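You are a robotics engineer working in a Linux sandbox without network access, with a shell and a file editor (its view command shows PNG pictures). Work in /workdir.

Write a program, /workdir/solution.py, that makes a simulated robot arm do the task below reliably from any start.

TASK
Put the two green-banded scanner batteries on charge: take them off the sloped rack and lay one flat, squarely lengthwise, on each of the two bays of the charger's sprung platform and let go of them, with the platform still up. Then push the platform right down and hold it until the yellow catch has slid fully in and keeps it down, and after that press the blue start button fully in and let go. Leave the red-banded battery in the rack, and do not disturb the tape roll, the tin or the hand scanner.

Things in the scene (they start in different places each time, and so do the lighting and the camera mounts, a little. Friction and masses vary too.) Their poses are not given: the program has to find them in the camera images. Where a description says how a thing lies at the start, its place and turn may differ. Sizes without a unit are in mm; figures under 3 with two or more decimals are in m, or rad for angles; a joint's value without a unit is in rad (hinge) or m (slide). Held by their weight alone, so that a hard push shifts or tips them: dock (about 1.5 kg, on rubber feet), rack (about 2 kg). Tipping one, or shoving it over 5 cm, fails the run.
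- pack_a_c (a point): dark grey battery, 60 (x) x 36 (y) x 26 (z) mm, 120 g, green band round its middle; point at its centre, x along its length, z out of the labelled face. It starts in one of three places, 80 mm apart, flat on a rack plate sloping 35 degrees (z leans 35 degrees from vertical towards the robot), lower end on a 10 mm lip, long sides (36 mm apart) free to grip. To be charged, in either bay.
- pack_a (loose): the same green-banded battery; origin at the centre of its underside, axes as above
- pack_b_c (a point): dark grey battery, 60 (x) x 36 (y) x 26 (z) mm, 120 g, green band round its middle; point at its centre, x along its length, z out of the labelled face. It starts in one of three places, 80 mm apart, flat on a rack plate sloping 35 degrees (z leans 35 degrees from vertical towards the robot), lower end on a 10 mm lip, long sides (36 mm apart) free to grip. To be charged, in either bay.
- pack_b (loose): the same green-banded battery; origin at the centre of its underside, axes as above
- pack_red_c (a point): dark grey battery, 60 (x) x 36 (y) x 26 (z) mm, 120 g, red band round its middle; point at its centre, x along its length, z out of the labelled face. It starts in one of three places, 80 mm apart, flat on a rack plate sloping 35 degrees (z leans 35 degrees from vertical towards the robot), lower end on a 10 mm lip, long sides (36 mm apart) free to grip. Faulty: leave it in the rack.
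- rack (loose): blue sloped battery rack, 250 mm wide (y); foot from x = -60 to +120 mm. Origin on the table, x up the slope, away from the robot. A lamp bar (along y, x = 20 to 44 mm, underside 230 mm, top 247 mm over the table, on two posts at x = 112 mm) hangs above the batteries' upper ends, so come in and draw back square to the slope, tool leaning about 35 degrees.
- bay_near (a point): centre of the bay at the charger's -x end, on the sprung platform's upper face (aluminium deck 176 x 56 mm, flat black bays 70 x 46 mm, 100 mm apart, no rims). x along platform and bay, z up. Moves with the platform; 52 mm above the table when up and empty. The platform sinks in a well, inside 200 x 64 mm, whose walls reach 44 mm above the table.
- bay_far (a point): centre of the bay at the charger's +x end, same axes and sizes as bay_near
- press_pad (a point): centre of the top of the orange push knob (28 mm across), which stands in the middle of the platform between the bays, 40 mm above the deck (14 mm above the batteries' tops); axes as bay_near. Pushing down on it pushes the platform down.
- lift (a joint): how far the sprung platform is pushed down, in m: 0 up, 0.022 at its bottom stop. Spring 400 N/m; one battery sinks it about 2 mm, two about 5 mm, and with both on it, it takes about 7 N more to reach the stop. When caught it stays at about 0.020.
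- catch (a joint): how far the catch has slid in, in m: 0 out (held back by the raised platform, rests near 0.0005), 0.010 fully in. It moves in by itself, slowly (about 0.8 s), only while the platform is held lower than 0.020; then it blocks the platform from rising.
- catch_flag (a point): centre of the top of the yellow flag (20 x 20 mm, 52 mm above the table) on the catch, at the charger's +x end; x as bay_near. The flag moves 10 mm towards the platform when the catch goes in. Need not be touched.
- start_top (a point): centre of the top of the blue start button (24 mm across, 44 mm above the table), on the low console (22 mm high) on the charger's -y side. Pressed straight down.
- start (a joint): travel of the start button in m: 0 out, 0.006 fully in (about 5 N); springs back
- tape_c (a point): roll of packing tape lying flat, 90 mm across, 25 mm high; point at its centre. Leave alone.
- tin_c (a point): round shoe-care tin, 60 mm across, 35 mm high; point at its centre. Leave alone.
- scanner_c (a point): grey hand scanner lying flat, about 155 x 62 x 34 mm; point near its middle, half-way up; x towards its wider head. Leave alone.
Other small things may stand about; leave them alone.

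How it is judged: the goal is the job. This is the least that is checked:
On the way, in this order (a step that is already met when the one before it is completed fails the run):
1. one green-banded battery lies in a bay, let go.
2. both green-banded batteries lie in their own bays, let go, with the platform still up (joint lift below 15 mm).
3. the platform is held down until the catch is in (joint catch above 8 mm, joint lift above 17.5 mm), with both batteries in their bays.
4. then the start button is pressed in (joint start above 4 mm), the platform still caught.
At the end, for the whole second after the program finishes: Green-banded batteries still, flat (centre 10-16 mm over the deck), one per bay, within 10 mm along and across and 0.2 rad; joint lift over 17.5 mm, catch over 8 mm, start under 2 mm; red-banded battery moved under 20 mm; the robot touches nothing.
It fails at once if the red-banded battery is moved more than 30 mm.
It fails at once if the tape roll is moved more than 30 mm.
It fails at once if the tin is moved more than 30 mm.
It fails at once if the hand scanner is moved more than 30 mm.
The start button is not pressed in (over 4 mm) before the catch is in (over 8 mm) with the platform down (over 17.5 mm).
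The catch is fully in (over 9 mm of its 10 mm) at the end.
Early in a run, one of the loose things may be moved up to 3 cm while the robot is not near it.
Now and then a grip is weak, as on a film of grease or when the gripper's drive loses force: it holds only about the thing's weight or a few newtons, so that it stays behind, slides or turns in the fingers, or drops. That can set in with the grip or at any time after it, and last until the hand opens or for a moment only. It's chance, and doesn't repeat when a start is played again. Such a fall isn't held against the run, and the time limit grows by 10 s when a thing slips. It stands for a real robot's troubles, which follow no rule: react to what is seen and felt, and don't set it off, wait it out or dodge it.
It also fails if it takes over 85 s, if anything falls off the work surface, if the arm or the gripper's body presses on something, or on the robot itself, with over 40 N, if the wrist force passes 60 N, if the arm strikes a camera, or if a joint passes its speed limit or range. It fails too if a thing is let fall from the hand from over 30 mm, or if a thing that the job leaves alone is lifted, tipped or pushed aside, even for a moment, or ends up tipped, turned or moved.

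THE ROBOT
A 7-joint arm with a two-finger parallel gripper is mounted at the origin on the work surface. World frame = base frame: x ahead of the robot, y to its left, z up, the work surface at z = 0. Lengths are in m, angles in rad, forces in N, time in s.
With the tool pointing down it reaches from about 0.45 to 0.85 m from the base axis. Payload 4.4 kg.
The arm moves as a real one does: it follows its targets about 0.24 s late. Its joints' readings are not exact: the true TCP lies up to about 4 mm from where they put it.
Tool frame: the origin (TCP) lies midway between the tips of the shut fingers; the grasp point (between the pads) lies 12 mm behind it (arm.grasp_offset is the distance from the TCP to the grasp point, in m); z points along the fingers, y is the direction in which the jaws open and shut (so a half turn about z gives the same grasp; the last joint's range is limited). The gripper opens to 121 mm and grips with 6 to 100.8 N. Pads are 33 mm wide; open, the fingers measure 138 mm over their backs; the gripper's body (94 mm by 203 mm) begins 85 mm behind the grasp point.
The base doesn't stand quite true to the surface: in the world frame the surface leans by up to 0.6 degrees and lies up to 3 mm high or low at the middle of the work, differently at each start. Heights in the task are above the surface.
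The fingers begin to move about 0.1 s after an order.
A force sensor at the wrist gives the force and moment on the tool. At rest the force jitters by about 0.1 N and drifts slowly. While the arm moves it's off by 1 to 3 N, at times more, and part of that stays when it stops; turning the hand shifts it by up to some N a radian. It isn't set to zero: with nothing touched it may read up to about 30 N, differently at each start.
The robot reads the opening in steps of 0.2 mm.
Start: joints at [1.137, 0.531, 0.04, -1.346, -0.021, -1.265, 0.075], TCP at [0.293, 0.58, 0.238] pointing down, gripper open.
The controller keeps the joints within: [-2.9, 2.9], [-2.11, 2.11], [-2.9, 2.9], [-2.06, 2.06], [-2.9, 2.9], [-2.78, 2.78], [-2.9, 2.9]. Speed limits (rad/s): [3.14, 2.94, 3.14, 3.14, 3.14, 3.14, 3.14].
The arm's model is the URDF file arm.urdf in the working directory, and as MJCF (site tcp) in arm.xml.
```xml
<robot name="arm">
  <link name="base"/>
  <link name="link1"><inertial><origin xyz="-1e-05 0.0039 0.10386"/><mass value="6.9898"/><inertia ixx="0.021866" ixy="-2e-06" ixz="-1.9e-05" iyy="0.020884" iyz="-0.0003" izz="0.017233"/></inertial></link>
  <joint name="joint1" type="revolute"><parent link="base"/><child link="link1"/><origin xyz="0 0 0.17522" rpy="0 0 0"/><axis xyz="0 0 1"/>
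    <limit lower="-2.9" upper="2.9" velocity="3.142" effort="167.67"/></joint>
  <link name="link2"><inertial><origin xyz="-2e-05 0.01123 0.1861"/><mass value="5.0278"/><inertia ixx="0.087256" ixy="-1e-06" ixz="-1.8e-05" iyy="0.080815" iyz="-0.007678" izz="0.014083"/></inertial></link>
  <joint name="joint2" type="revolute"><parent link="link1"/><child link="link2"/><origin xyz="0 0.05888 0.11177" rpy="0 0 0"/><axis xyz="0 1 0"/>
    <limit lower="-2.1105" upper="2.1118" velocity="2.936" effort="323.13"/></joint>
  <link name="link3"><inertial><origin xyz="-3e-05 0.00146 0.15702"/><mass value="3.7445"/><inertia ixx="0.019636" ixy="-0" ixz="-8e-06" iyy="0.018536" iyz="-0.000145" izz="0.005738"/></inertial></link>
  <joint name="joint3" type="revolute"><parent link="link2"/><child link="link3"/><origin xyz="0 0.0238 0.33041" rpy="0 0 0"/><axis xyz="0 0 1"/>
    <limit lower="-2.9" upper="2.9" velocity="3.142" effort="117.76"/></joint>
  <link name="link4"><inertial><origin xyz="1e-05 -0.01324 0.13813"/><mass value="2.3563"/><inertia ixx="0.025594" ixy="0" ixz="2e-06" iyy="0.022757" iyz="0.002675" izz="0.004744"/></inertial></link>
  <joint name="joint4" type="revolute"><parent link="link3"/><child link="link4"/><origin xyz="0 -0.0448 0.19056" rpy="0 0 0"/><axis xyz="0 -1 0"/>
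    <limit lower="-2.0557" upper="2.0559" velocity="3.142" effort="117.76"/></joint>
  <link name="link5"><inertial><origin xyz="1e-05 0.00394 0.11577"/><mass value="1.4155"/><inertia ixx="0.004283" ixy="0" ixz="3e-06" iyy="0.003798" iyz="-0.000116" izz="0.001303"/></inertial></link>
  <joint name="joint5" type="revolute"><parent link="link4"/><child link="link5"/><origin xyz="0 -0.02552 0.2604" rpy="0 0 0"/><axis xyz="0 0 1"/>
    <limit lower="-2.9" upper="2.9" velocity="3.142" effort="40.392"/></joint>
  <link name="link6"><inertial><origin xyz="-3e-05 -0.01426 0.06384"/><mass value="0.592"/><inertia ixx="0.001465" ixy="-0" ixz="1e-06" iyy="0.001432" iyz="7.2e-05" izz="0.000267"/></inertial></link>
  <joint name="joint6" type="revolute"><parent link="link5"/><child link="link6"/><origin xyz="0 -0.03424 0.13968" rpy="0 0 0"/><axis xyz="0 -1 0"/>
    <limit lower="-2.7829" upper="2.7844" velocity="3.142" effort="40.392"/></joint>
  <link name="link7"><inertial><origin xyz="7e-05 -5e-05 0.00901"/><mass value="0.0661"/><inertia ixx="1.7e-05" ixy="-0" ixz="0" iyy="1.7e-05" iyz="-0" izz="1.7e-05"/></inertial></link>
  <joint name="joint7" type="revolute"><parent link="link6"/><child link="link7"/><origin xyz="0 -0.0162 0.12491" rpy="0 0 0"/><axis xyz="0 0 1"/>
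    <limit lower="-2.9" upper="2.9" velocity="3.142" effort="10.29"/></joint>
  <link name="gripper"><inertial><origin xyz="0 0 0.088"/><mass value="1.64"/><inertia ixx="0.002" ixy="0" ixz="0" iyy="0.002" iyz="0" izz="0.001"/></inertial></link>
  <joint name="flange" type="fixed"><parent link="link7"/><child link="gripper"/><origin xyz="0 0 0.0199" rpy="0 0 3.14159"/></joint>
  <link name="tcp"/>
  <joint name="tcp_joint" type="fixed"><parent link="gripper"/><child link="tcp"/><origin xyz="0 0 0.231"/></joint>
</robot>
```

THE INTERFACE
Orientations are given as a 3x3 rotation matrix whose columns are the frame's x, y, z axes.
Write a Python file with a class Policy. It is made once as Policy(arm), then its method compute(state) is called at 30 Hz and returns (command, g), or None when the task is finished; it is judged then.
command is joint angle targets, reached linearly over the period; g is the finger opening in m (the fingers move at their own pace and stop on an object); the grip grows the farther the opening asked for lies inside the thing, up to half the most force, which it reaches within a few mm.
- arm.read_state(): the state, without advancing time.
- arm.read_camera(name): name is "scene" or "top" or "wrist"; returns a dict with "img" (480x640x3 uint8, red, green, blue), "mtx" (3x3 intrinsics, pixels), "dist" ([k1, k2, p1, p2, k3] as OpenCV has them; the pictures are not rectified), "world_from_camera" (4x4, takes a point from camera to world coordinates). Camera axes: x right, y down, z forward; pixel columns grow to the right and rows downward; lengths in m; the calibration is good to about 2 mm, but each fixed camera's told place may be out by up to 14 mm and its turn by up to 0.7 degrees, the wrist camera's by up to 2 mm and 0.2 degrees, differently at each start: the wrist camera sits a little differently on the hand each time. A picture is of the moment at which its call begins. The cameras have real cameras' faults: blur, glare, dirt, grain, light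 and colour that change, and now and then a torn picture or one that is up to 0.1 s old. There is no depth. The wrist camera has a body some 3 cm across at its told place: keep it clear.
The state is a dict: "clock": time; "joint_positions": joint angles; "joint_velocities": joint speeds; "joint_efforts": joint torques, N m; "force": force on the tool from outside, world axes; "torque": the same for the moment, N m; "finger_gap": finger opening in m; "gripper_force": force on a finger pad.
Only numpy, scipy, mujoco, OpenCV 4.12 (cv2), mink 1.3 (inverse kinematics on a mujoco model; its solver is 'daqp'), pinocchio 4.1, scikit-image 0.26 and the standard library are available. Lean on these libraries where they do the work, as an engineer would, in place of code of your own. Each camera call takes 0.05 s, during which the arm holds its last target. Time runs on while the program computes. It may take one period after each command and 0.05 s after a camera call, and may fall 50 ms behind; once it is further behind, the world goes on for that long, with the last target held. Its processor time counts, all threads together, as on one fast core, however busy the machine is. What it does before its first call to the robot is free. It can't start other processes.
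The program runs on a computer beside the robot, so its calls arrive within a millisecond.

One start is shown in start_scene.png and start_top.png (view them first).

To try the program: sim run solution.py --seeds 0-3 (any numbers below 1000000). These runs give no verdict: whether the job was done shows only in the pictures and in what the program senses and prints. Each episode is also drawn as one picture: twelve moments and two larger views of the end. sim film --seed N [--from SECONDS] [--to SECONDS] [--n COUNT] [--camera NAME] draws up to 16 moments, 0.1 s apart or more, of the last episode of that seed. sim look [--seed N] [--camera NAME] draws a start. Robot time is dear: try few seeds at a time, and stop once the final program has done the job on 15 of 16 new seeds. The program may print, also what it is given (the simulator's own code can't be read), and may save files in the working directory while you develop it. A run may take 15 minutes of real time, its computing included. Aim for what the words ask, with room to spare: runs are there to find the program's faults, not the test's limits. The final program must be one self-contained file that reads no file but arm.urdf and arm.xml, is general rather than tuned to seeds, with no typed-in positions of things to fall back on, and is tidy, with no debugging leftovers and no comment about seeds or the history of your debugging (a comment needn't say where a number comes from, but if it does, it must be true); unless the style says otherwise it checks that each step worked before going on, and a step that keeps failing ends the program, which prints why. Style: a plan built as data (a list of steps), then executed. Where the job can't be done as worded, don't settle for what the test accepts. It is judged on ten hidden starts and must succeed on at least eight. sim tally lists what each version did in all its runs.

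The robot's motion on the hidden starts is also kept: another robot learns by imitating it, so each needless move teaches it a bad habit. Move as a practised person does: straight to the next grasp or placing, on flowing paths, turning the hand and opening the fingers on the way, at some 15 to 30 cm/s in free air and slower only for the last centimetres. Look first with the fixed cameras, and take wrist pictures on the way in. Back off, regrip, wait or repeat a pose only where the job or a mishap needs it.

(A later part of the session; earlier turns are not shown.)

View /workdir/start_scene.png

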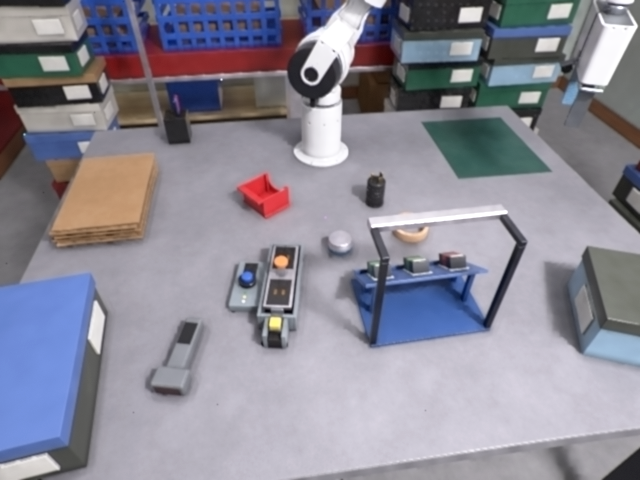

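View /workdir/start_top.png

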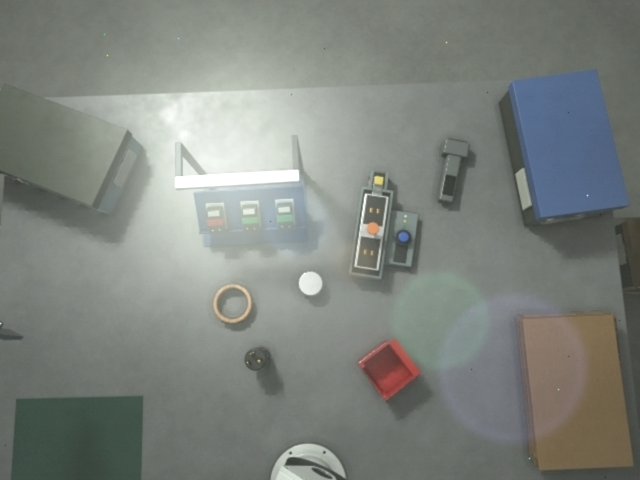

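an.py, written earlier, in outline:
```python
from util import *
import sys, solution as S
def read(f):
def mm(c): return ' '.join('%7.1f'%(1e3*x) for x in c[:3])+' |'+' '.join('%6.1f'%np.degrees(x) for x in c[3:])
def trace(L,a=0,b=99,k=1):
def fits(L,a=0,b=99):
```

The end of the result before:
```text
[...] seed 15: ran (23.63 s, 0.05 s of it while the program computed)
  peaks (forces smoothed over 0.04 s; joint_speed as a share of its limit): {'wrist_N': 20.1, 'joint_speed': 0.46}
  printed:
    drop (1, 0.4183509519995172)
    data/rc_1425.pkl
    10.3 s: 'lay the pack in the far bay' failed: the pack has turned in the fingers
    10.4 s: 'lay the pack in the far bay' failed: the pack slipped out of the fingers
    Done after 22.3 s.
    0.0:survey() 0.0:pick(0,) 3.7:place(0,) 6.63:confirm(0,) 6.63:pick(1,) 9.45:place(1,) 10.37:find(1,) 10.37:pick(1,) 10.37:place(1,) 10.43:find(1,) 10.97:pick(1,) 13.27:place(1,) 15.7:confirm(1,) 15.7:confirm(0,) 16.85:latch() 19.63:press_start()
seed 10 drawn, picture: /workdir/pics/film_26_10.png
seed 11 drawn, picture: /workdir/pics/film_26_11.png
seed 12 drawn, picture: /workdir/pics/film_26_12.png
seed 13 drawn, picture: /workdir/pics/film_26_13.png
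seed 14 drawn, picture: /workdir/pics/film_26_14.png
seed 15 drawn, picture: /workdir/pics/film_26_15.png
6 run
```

```bash
cd /workdir; python -c "
from an import *
L=read('data/rc_2076.pkl');fits(L,10.3,22);trace(L,11,14,2);sheet(L,[11.0,11.8,12.8],'m1.png')
print()
L=read('data/rc_2522.pkl');fits(L,4.5,7.3);fits(L,12,15);trace(L,12.7,15,2);sheet(L,[6.4,12.9,13.6],'m2.png')
print()
L=read('data/rc_4843.pkl');sheet(L,[4.3,5.7,6.4],'m3.png');fits(L,4,7)
L=read('data/rc_1547.pkl');sheet(L,[11.1,13.3,14.1],'m4.png');fits(L,11,15)
cv2.imwrite('m.png',cv2.resize(np.vstack([cv2.imread(f'm{i}.png') for i in (1,2,3,4)]),None,fx=.85,fy=.85))
" | grep -v BAD
```

View /workdir/m.png

```text
10.42 place(1,)    C    568.9  -203.8    -0.7 |  -9.4   -0.1   -0.0 0.84  68  73ms
11.07 find(1,)     G    602.9  -108.5    18.4 | -40.1    3.9   23.8 0.71  27  534ms
11.07 find(1,)     G    597.1  -110.3    14.6 | -39.9    1.0    2.5 0.93  33  534ms
11.07 find(1,)     G    602.0  -106.9    15.2 | -40.0    3.7   25.1 0.57  27  534ms
11.07 find(1,)     G    599.7  -113.1    20.6 | -40.3    4.5    3.4 0.91  33  534ms
11.07 find(1,)     G    586.9   -99.6    -8.0 | -37.8  -16.0   -2.1 0.94  34  534ms
11.68 pick(1,)     G    586.1  -101.5    -6.6 | -37.6  -16.0   -3.0 0.85  36  40ms
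11.87 pick(1,)     G    585.3  -103.2    -7.1 | -38.7  -15.6   -3.3 0.84  46  39ms
12.08 pick(1,)     G    585.4  -104.3    -7.0 | -38.9  -15.2   -3.2 0.79  50  31ms
12.27 pick(1,)     G    585.2  -106.2    -5.9 | -39.8  -15.4   -3.2 0.80  50  41ms
12.48 pick(1,)     G    584.2  -109.1    -5.7 | -41.6  -15.3   -5.4 0.78  49  26ms
12.67 pick(1,)     G    584.8  -110.5    -4.2 | -42.4  -15.1   -4.3 0.70  44  40ms
12.88 pick(1,)     G    584.9  -111.3    -3.1 | -43.3  -15.1   -4.5 0.63  40  23ms
13.07 pick(1,)     G    585.5  -111.0    -0.8 | -43.8  -15.0   -4.5 0.59  37  37ms
11.00 find(1,)       614.9  -188.9   126.0 |  -6.8   -1.0   -0.0 v 11 F   0.5   0.9  -0.2 g53.9 0 lz125.3 1ms
11.07 pick(1,)       615.2  -189.1   126.2 |  -6.9   -1.1   -0.0 v  6 F   0.2   0.4  -0.1 g53.9 0 lz121.4 534ms
11.28 pick(1,)       615.4  -189.7   125.7 |  -6.9   -1.3   -0.1 v  5 F   0.5   0.4  -0.0 g54.1 0 lz115.9 43ms
11.40 pick(1,)       615.1  -190.1   125.2 |  -6.6   -1.4   -0.1 v  6 F   0.2   0.4   0.1 g61.8 0 lz112.8 3ms
11.47 pick(1,)       615.4  -189.2   124.7 |  -5.6   -1.3    0.2 v 23 F   1.0   0.4   0.2 g71.9 0 lz107.3 42ms
11.58 pick(1,)       615.1  -184.6   121.5 |  -2.0   -1.2    1.2 v 57 F   0.8  -0.2   0.7 g84.5 0 lz104.2 1ms
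11.65 pick(1,)       614.5  -181.1   119.0 |   0.8   -1.2    1.9 v 71 F   0.4   0.3  -0.3 g85.6 0 lz101.1 1ms
11.77 pick(1,)       613.0  -173.5   113.3 |   6.4   -1.2    3.5 v 84 F   0.5   0.8  -0.1 g85.9 0 lz95.9 1ms
11.83 pick(1,)       611.9  -169.6   110.0 |   9.4   -1.2    4.3 v 75 F  -0.3   0.5   0.3 g85.9 0 lz92.9 1ms
11.95 pick(1,)       610.8  -161.9   104.6 |  15.3   -1.1    5.9 v 83 F   0.9  -0.0   0.5 g85.9 0 lz87.5 0ms
12.02 pick(1,)       610.3  -157.9   101.6 |  18.4   -1.1    6.8 v 73 F   0.3   0.3  -0.6 g85.9 0 lz84.3 0ms
12.08 pick(1,)       609.6  -153.6    98.7 |  21.8   -1.0    7.7 v 80 F   0.5   1.2   0.1 g85.9 0 lz78.9 31ms
12.20 pick(1,)       608.6  -146.1    93.1 |  27.6   -1.1    9.2 v 78 F   1.3  -0.9   0.5 g85.9 0 lz75.9 2ms
12.27 pick(1,)       607.9  -142.1    90.1 |  30.9   -1.1   10.1 v 76 F   0.1  -0.9   0.5 g85.9 0 lz70.6 41ms
12.38 pick(1,)       606.7  -135.1    84.6 |  36.7   -1.1   11.6 v 76 F   0.2   0.4   0.3 g85.9 0 lz61.6 0ms
12.45 pick(1,)       606.0  -131.2    81.6 |  39.9   -1.1   12.5 v 75 F  -0.2  -0.4   0.6 g85.9 0 lz52.6 0ms
12.57 pick(1,)       604.7  -124.2    75.4 |  45.5   -1.1   13.9 v 82 F  -1.2   0.0   0.3 g85.9 0 lz36.8 1ms
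12.63 pick(1,)       603.8  -120.9    71.2 |  47.9   -1.1   14.6 v 81 F   0.7   0.7   1.0 g85.9 0 lz27.8 2ms
12.75 pick(1,)       601.1  -116.7    60.2 |  50.3   -1.1   15.2 v109 F   0.9   0.1   0.7 g85.9 0 lz12.1 3ms
12.82 pick(1,)       599.3  -115.0    52.6 |  50.8   -1.1   15.4 v121 F   1.0   0.2   0.9 g85.9 0 lz4.5 1ms
12.88 pick(1,)       597.3  -113.5    43.9 |  50.9   -1.1   15.4 v140 F   1.2  -0.0   0.5 g85.9 0 lz-2.3 23ms
13.00 pick(1,)       592.9  -111.5    27.7 |  50.4   -1.3   15.4 v139 F   0.6   0.4  -0.7 g82.4 0 lz-6.3 1ms
13.07 pick(1,)       590.7  -110.9    19.5 |  50.0   -1.5   15.4 v127 F   0.9   1.0   1.1 g75.0 1 lz-7.4 37ms
13.18 find(1,)       589.6  -110.9    12.5 |  49.5   -1.7   15.1 v  8 F   3.0   9.1  59.3 g72.1 29 lz12.4 1ms

 4.60 place(0,)    Gh    -1.9     0.2     2.8 |   0.1    5.1   -0.0 0.86  34  169ms
 4.60 place(0,)    Gh     0.9     0.4     7.9 |   0.1    8.8   -0.0 0.81  29  169ms
 4.60 place(0,)    Gh    -6.7     0.7     4.3 |   0.0  -11.2   -0.0 0.74  29  169ms
 4.60 place(0,)    C    467.0  -109.1    -0.1 |  -9.4    0.0    0.0 0.67  22  169ms
 4.60 place(0,)    C    466.4  -109.1    -0.0 |  -9.4    0.0    0.0 0.70  22  169ms
 4.82 place(0,)    Gh    -2.2     0.5     1.0 |   0.1    5.8   -0.0 0.81  32  77ms
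 4.82 place(0,)    Gh     0.0     0.3     4.1 |   0.1   11.2   -0.0 0.63  23  77ms
 4.82 place(0,)    Gh    -7.0     0.8     2.7 |   0.0  -10.6   -0.0 0.72  29  77ms
 4.82 place(0,)    C    465.7  -107.9     0.2 |  -9.4    0.0   -0.0 0.80  48  77ms
 5.03 place(0,)    Gh    -2.6     0.6    -0.9 |   0.2    6.3   -0.0 0.69  28  117ms
 5.03 place(0,)    Gh    -2.6     0.6    -0.9 |   0.2    6.2   -0.0 0.69  28  117ms
 5.03 place(0,)    Gh    -5.2     1.6   -13.3 |   0.2    9.7   -0.1 0.56  26  117ms
 5.03 place(0,)    Gh    -7.7     0.9     1.5 |   0.2  -11.9   -0.0 0.73  29  117ms
 5.03 place(0,)    C    464.1  -107.3     0.3 |  -9.5   -0.0   -0.0 0.72  71  117ms
 5.22 place(0,)    Gh    -2.5     0.5     0.9 |   0.1    5.2   -0.0 0.79  32  83ms
 5.22 place(0,)    Gh    -0.3     0.4     3.7 |   0.1   11.1   -0.0 0.60  22  83ms
 5.22 place(0,)    Gh    -7.3     0.9     3.5 |   0.1  -12.8   -0.0 0.77  30  83ms
 5.22 place(0,)    C    462.9  -106.8     0.5 |  -9.6    0.0   -0.1 0.79  78  83ms
 5.43 place(0,)    Gh    -3.2     0.6    -0.0 |   0.2    3.8   -0.0 0.76  30  74ms
 5.43 place(0,)    Gh    -0.2     0.5     5.0 |   0.2    7.8   -0.0 0.74  27  74ms
 5.43 place(0,)    Gh    -7.7     0.9     2.0 |   0.3  -12.5   -0.0 0.71  28  74ms
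 5.43 place(0,)    C    462.3  -106.1     0.6 |  -8.8    0.0   -0.0 0.81  67  74ms
 5.62 place(0,)    Gh    -3.7     0.7    -0.7 |   0.2    3.1   -0.0 0.81  32  80ms
 5.62 place(0,)    Gh    -0.9     0.4     3.5 |   0.2    9.0   -0.0 0.64  23  80ms
 5.62 place(0,)    Gh    -7.9     1.0     1.4 |   0.2  -12.3   -0.0 0.75  30  80ms
 5.62 place(0,)    C    462.9  -105.8     2.4 |  -8.1    0.0   -0.1 0.87  64  80ms
 6.30 place(0,)    Gh    -2.1     6.6    -0.5 |  -0.3    3.9    0.1 0.62  24  51ms
 6.52 place(0,)    Gh    -1.8    10.6    -0.7 |   0.2    4.2   -0.3 0.54  24  43ms
 7.27 find(0,)     G    411.7  -100.8    59.8 |  -5.6   -3.5  -15.8 0.63  46  613ms
 7.27 find(0,)     G    414.0  -104.6    62.4 |-173.9   -1.5 -147.6 0.58  23  613ms
 7.27 find(0,)     G    414.1  -104.7    62.5 |   6.1    1.6  147.7 0.61  24  613ms
 7.27 find(0,)     G    415.0  -105.0    64.0 |   5.5    3.7  150.9 0.60  23  613ms
 7.27 find(0,)     G    410.6  -101.6    58.0 |  -3.9   -5.3  -21.8 0.60  44  613ms
 7.27 find(0,)     G    416.7   -98.8    67.8 |  -9.3    3.0    2.1 0.84  53  613ms
 7.27 find(0,)     G    419.5  -100.2    73.0 |  -9.5    7.0   -0.3 0.82  51  613ms
 7.27 find(0,)     G    415.4   -99.1    66.9 |  -9.0    0.4   -0.4 0.81  51  613ms
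 7.27 find(0,)     G    414.1   -98.5    62.9 |  -8.9    0.1   -0.1 0.83  52  613ms
12.08 place(1,)    Gh     0.5    -0.1    -2.7 |  -0.3   10.3   -0.1 0.88  42  52ms
12.08 place(1,)    Gh     1.0    -0.0    -2.7 |  -0.3   11.5   -0.1 0.90  46  52ms
12.08 place(1,)    Gh    -2.7     0.6    -9.0 |  -0.1    6.8   -0.1 0.88  43  52ms
12.08 place(1,)    C    463.9  -108.0     0.8 |  -9.0    0.0   -0.1 0.85  35  52ms
12.27 place(1,)    C    462.5  -106.9     0.9 |  -9.2    0.0   -0.1 0.88  37  128ms
12.92 find(1,)     G    549.4   -47.8    14.1 |  -2.9   -5.6   22.0 0.74  47  610ms
12.92 find(1,)     G    551.1   -49.2    15.9 |  -8.2   -1.0   27.3 0.75  47  610ms
12.92 find(1,)     G    550.6   -51.2    17.4 |  -1.6   -2.8  152.4 0.71  27  610ms
12.92 find(1,)     G    550.6   -51.2    17.3 | 178.5    2.7 -152.4 0.70  27  610ms
12.92 find(1,)     G    550.3   -44.3     9.1 | 174.3    2.3   83.5 0.69  16  610ms
12.92 find(1,)     G    550.3   -44.1     9.0 |  -5.8   -2.4  -82.9 0.71  16  610ms
12.92 find(1,)     G    550.8   -53.6    15.6 |  -3.1    0.2   -0.8 0.91  66  610ms
12.92 find(1,)     G    551.2   -47.4    19.1 |  -8.8   -4.0   42.3 0.69  50  610ms
12.92 find(1,)     G    550.9   -53.8    15.7 |  -3.2    0.5   -1.2 0.90  65  610ms
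12.92 find(1,)     G    550.7   -53.6    15.6 |  -3.0   -0.0   -1.0 0.91  66  610ms
12.92 find(1,)     G    550.5   -53.0    14.3 |  -3.1   -0.0   -0.2 0.90  66  610ms
13.12 pick(1,)     G    550.6   -53.5    15.2 |  -3.1   -0.0   -0.7 0.92  67  37ms
13.34 pick(1,)     G    551.3   -53.9    16.8 |  -2.8    0.3   -0.9 0.88  60  26ms
13.56 pick(1,)     G    552.2   -54.4    18.0 |  -2.5    0.4   -1.2 0.86  54  51ms
13.74 pick(1,)     G    552.2   -54.5    17.3 |  -2.9   -0.0   -1.0 0.88  55  35ms
13.96 pick(1,)     G    552.1   -54.1    16.5 |  -3.3    0.1   -0.9 0.88  55  39ms
12.75 find(1,)       515.1  -119.2   113.9 |  -9.0   -4.7    0.1 v  7 F  -0.1   0.7   0.2 g53.1 0 lz112.9 1ms
12.82 find(1,)       515.0  -119.4   113.8 |  -9.0   -4.7    0.1 v  3 F  -0.3   0.8   0.2 g53.7 0 lz112.9 0ms
12.88 find(1,)       514.8  -119.7   113.6 |  -9.0   -4.8    0.1 v  4 F  -0.0   0.8   0.4 g53.9 0 lz112.9 1ms
13.09 pick(1,)       514.6  -120.4   113.2 |  -9.1   -4.9    0.0 v  4 F  -0.0   0.7   0.2 g54.1 0 lz105.8 1ms
13.21 pick(1,)       514.5  -120.5   113.0 |  -9.1   -4.9    0.0 v  2 F  -0.3   0.2   0.3 g57.6 0 lz99.2 1ms
13.28 pick(1,)       515.6  -119.5   112.7 |  -8.9   -4.8   -0.0 v 34 F  -0.6  -1.7   0.5 g60.8 0 lz95.5 2ms
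13.34 pick(1,)       519.4  -114.3   110.9 |  -8.4   -4.2   -0.1 v125 F   0.3  -0.9   0.2 g61.8 0 lz83.5 26ms
13.46 pick(1,)       530.1   -94.3   105.6 |  -6.7   -2.8   -0.2 v218 F  -0.0   0.5  -0.8 g61.9 0 lz74.2 1ms
13.53 pick(1,)       536.6   -81.8   102.3 |  -5.6   -2.0   -0.3 v222 F   0.1  -0.9   0.7 g62.1 0 lz64.8 1ms
13.64 pick(1,)       546.6   -62.0    94.3 |  -3.8   -0.6   -0.5 v193 F   0.1   2.0  -0.7 g62.1 0 lz48.5 1ms
13.71 pick(1,)       549.5   -55.8    88.6 |  -3.2   -0.2   -0.6 v125 F  -0.5   1.3   1.7 g62.1 0 lz39.2 1ms
13.82 pick(1,)       551.1   -52.9    73.9 |  -2.9    0.1   -0.7 v135 F   0.0  -0.0   0.3 g62.1 0 lz27.3 1ms
13.89 pick(1,)       550.7   -52.9    64.7 |  -2.9    0.1   -0.8 v135 F  -0.5   0.4   1.7 g62.1 0 lz23.3 0ms
13.96 pick(1,)       551.0   -53.0    55.3 |  -2.9    0.1   -0.8 v143 F   0.4   0.8   0.1 g62.1 0 lz16.3 39ms

 5.77 find(0,)     G    409.3   281.8    20.3 |  -1.1  -17.9  -52.7 0.55  19  494ms
 6.45 find(0,)     G    421.3   292.4    26.9 |   1.4    5.2  -15.6 0.77  30  507ms
 6.45 find(0,)     G    438.0   283.6    61.0 |  13.5    8.2  -34.3 0.58  30  507ms
 6.45 find(0,)     G    414.4   289.9    15.1 |   2.7    0.8  -24.0 0.61  31  507ms
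 6.45 find(0,)     G    436.7   296.5    61.4 |   4.5    6.0   -0.8 0.56  19  507ms
 6.45 find(0,)     G    403.9   297.8    16.3 |   1.5  -43.8   10.3 0.74  28  507ms
 6.45 find(0,)     G    403.6   293.6    14.0 |   1.8  -37.5   -7.6 0.59  23  507ms
 6.45 find(0,)     G    418.7   290.0    22.7 |   2.9    3.4  -23.4 0.62  31  507ms
 6.45 find(0,)     G    423.1   292.8    30.4 |   1.0    6.2  -14.3 0.77  30  507ms
 6.45 find(0,)     G    423.3   291.4    30.4 |   2.6    6.6  -19.5 0.62  31  507ms
 6.45 find(0,)     G    414.4   296.6    14.9 |  -4.6    0.5   -7.9 0.83  27  507ms
 6.45 find(0,)     G    413.6   299.6    12.8 |  -7.9    0.0   -0.0 0.92  29  507ms
 6.67 pick(0,)     G    412.9   293.6    12.9 |  -4.9   -0.0   -0.2 0.56  25  43ms
 6.88 pick(0,)     G    413.3   299.6    11.8 |  -6.9    0.4   -0.2 0.94  43  48ms
12.64 find(1,)     top
13.46 find(1,)     G    467.7   147.3     4.8 |-168.8   -1.9 -156.7 0.69  26  367ms
13.46 find(1,)     G    467.7   147.3     4.8 |  11.2    1.9  156.7 0.69  26  367ms
13.46 find(1,)     G    467.3   147.8     3.9 |  10.0    1.8  159.4 0.72  28  367ms
13.46 find(1,)     G    467.3   147.7     3.8 |-170.0   -1.7 -159.3 0.73  28  367ms
13.46 find(1,)     G    464.0   146.7     0.7 |-174.4    8.8  144.6 0.78  30  367ms
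13.46 find(1,)     G    463.9   146.6     0.7 |   5.7   -9.0 -144.0 0.78  30  367ms
13.46 find(1,)     G    459.5   148.5   -12.5 |-174.7   13.8  118.1 0.89  35  367ms
13.46 find(1,)     G    459.7   147.4   -12.5 |-174.4   13.4  160.9 0.85  33  367ms
13.46 find(1,)     G    460.6   150.4   -14.4 | 179.6    8.2  128.5 0.68  26  367ms
13.46 find(1,)     G    458.1   148.3   -17.1 |-174.0   15.0  118.7 0.89  34  367ms
14.17 find(1,)     G    468.0   147.1     5.8 |  11.3    1.6  156.0 0.69  27  298ms
14.17 find(1,)     G    468.0   147.1     5.7 |-168.6   -1.6 -156.0 0.69  27  298ms
14.17 find(1,)     G    465.6   146.6     6.2 |   6.1   -8.0 -144.8 0.69  27  298ms
14.17 find(1,)     G    465.9   146.6     7.4 |-173.8    7.8  144.1 0.68  26  298ms
14.17 find(1,)     G    467.6   146.6    12.1 |   5.7   -5.7 -144.3 0.64  25  298ms
14.17 find(1,)     G    467.8   146.6    12.7 |-174.3    5.5  144.6 0.64  25  298ms
14.17 find(1,)     G    467.5   144.4     2.4 |  14.3    0.6  146.2 0.63  24  298ms
14.17 find(1,)     G    466.9   149.4     2.2 |   6.7    2.7  174.4 0.92  26  298ms
14.17 find(1,)     G    460.1   148.6   -10.0 |   5.4  -14.5  171.4 0.87  25  298ms
14.17 find(1,)     G    470.1   150.7     8.5 |   5.4   10.5  179.4 0.84  24  298ms
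14.17 find(1,)     G    469.4   150.8    14.3 |   5.0    0.0  180.0 0.92  26  298ms
14.38 pick(1,)     G    469.1   150.7    13.2 |   4.9    0.3  180.0 0.93  27  36ms
14.57 pick(1,)     G    468.8   150.7    12.1 |   5.0    0.6  179.9 0.94  27  41ms
14.78 pick(1,)     G    467.9   151.4    10.8 |   5.6    0.9  179.9 0.91  26  24ms
14.97 pick(1,)     G    467.5   151.9    11.1 |   5.3    0.9  179.7 0.95  27  41ms
```

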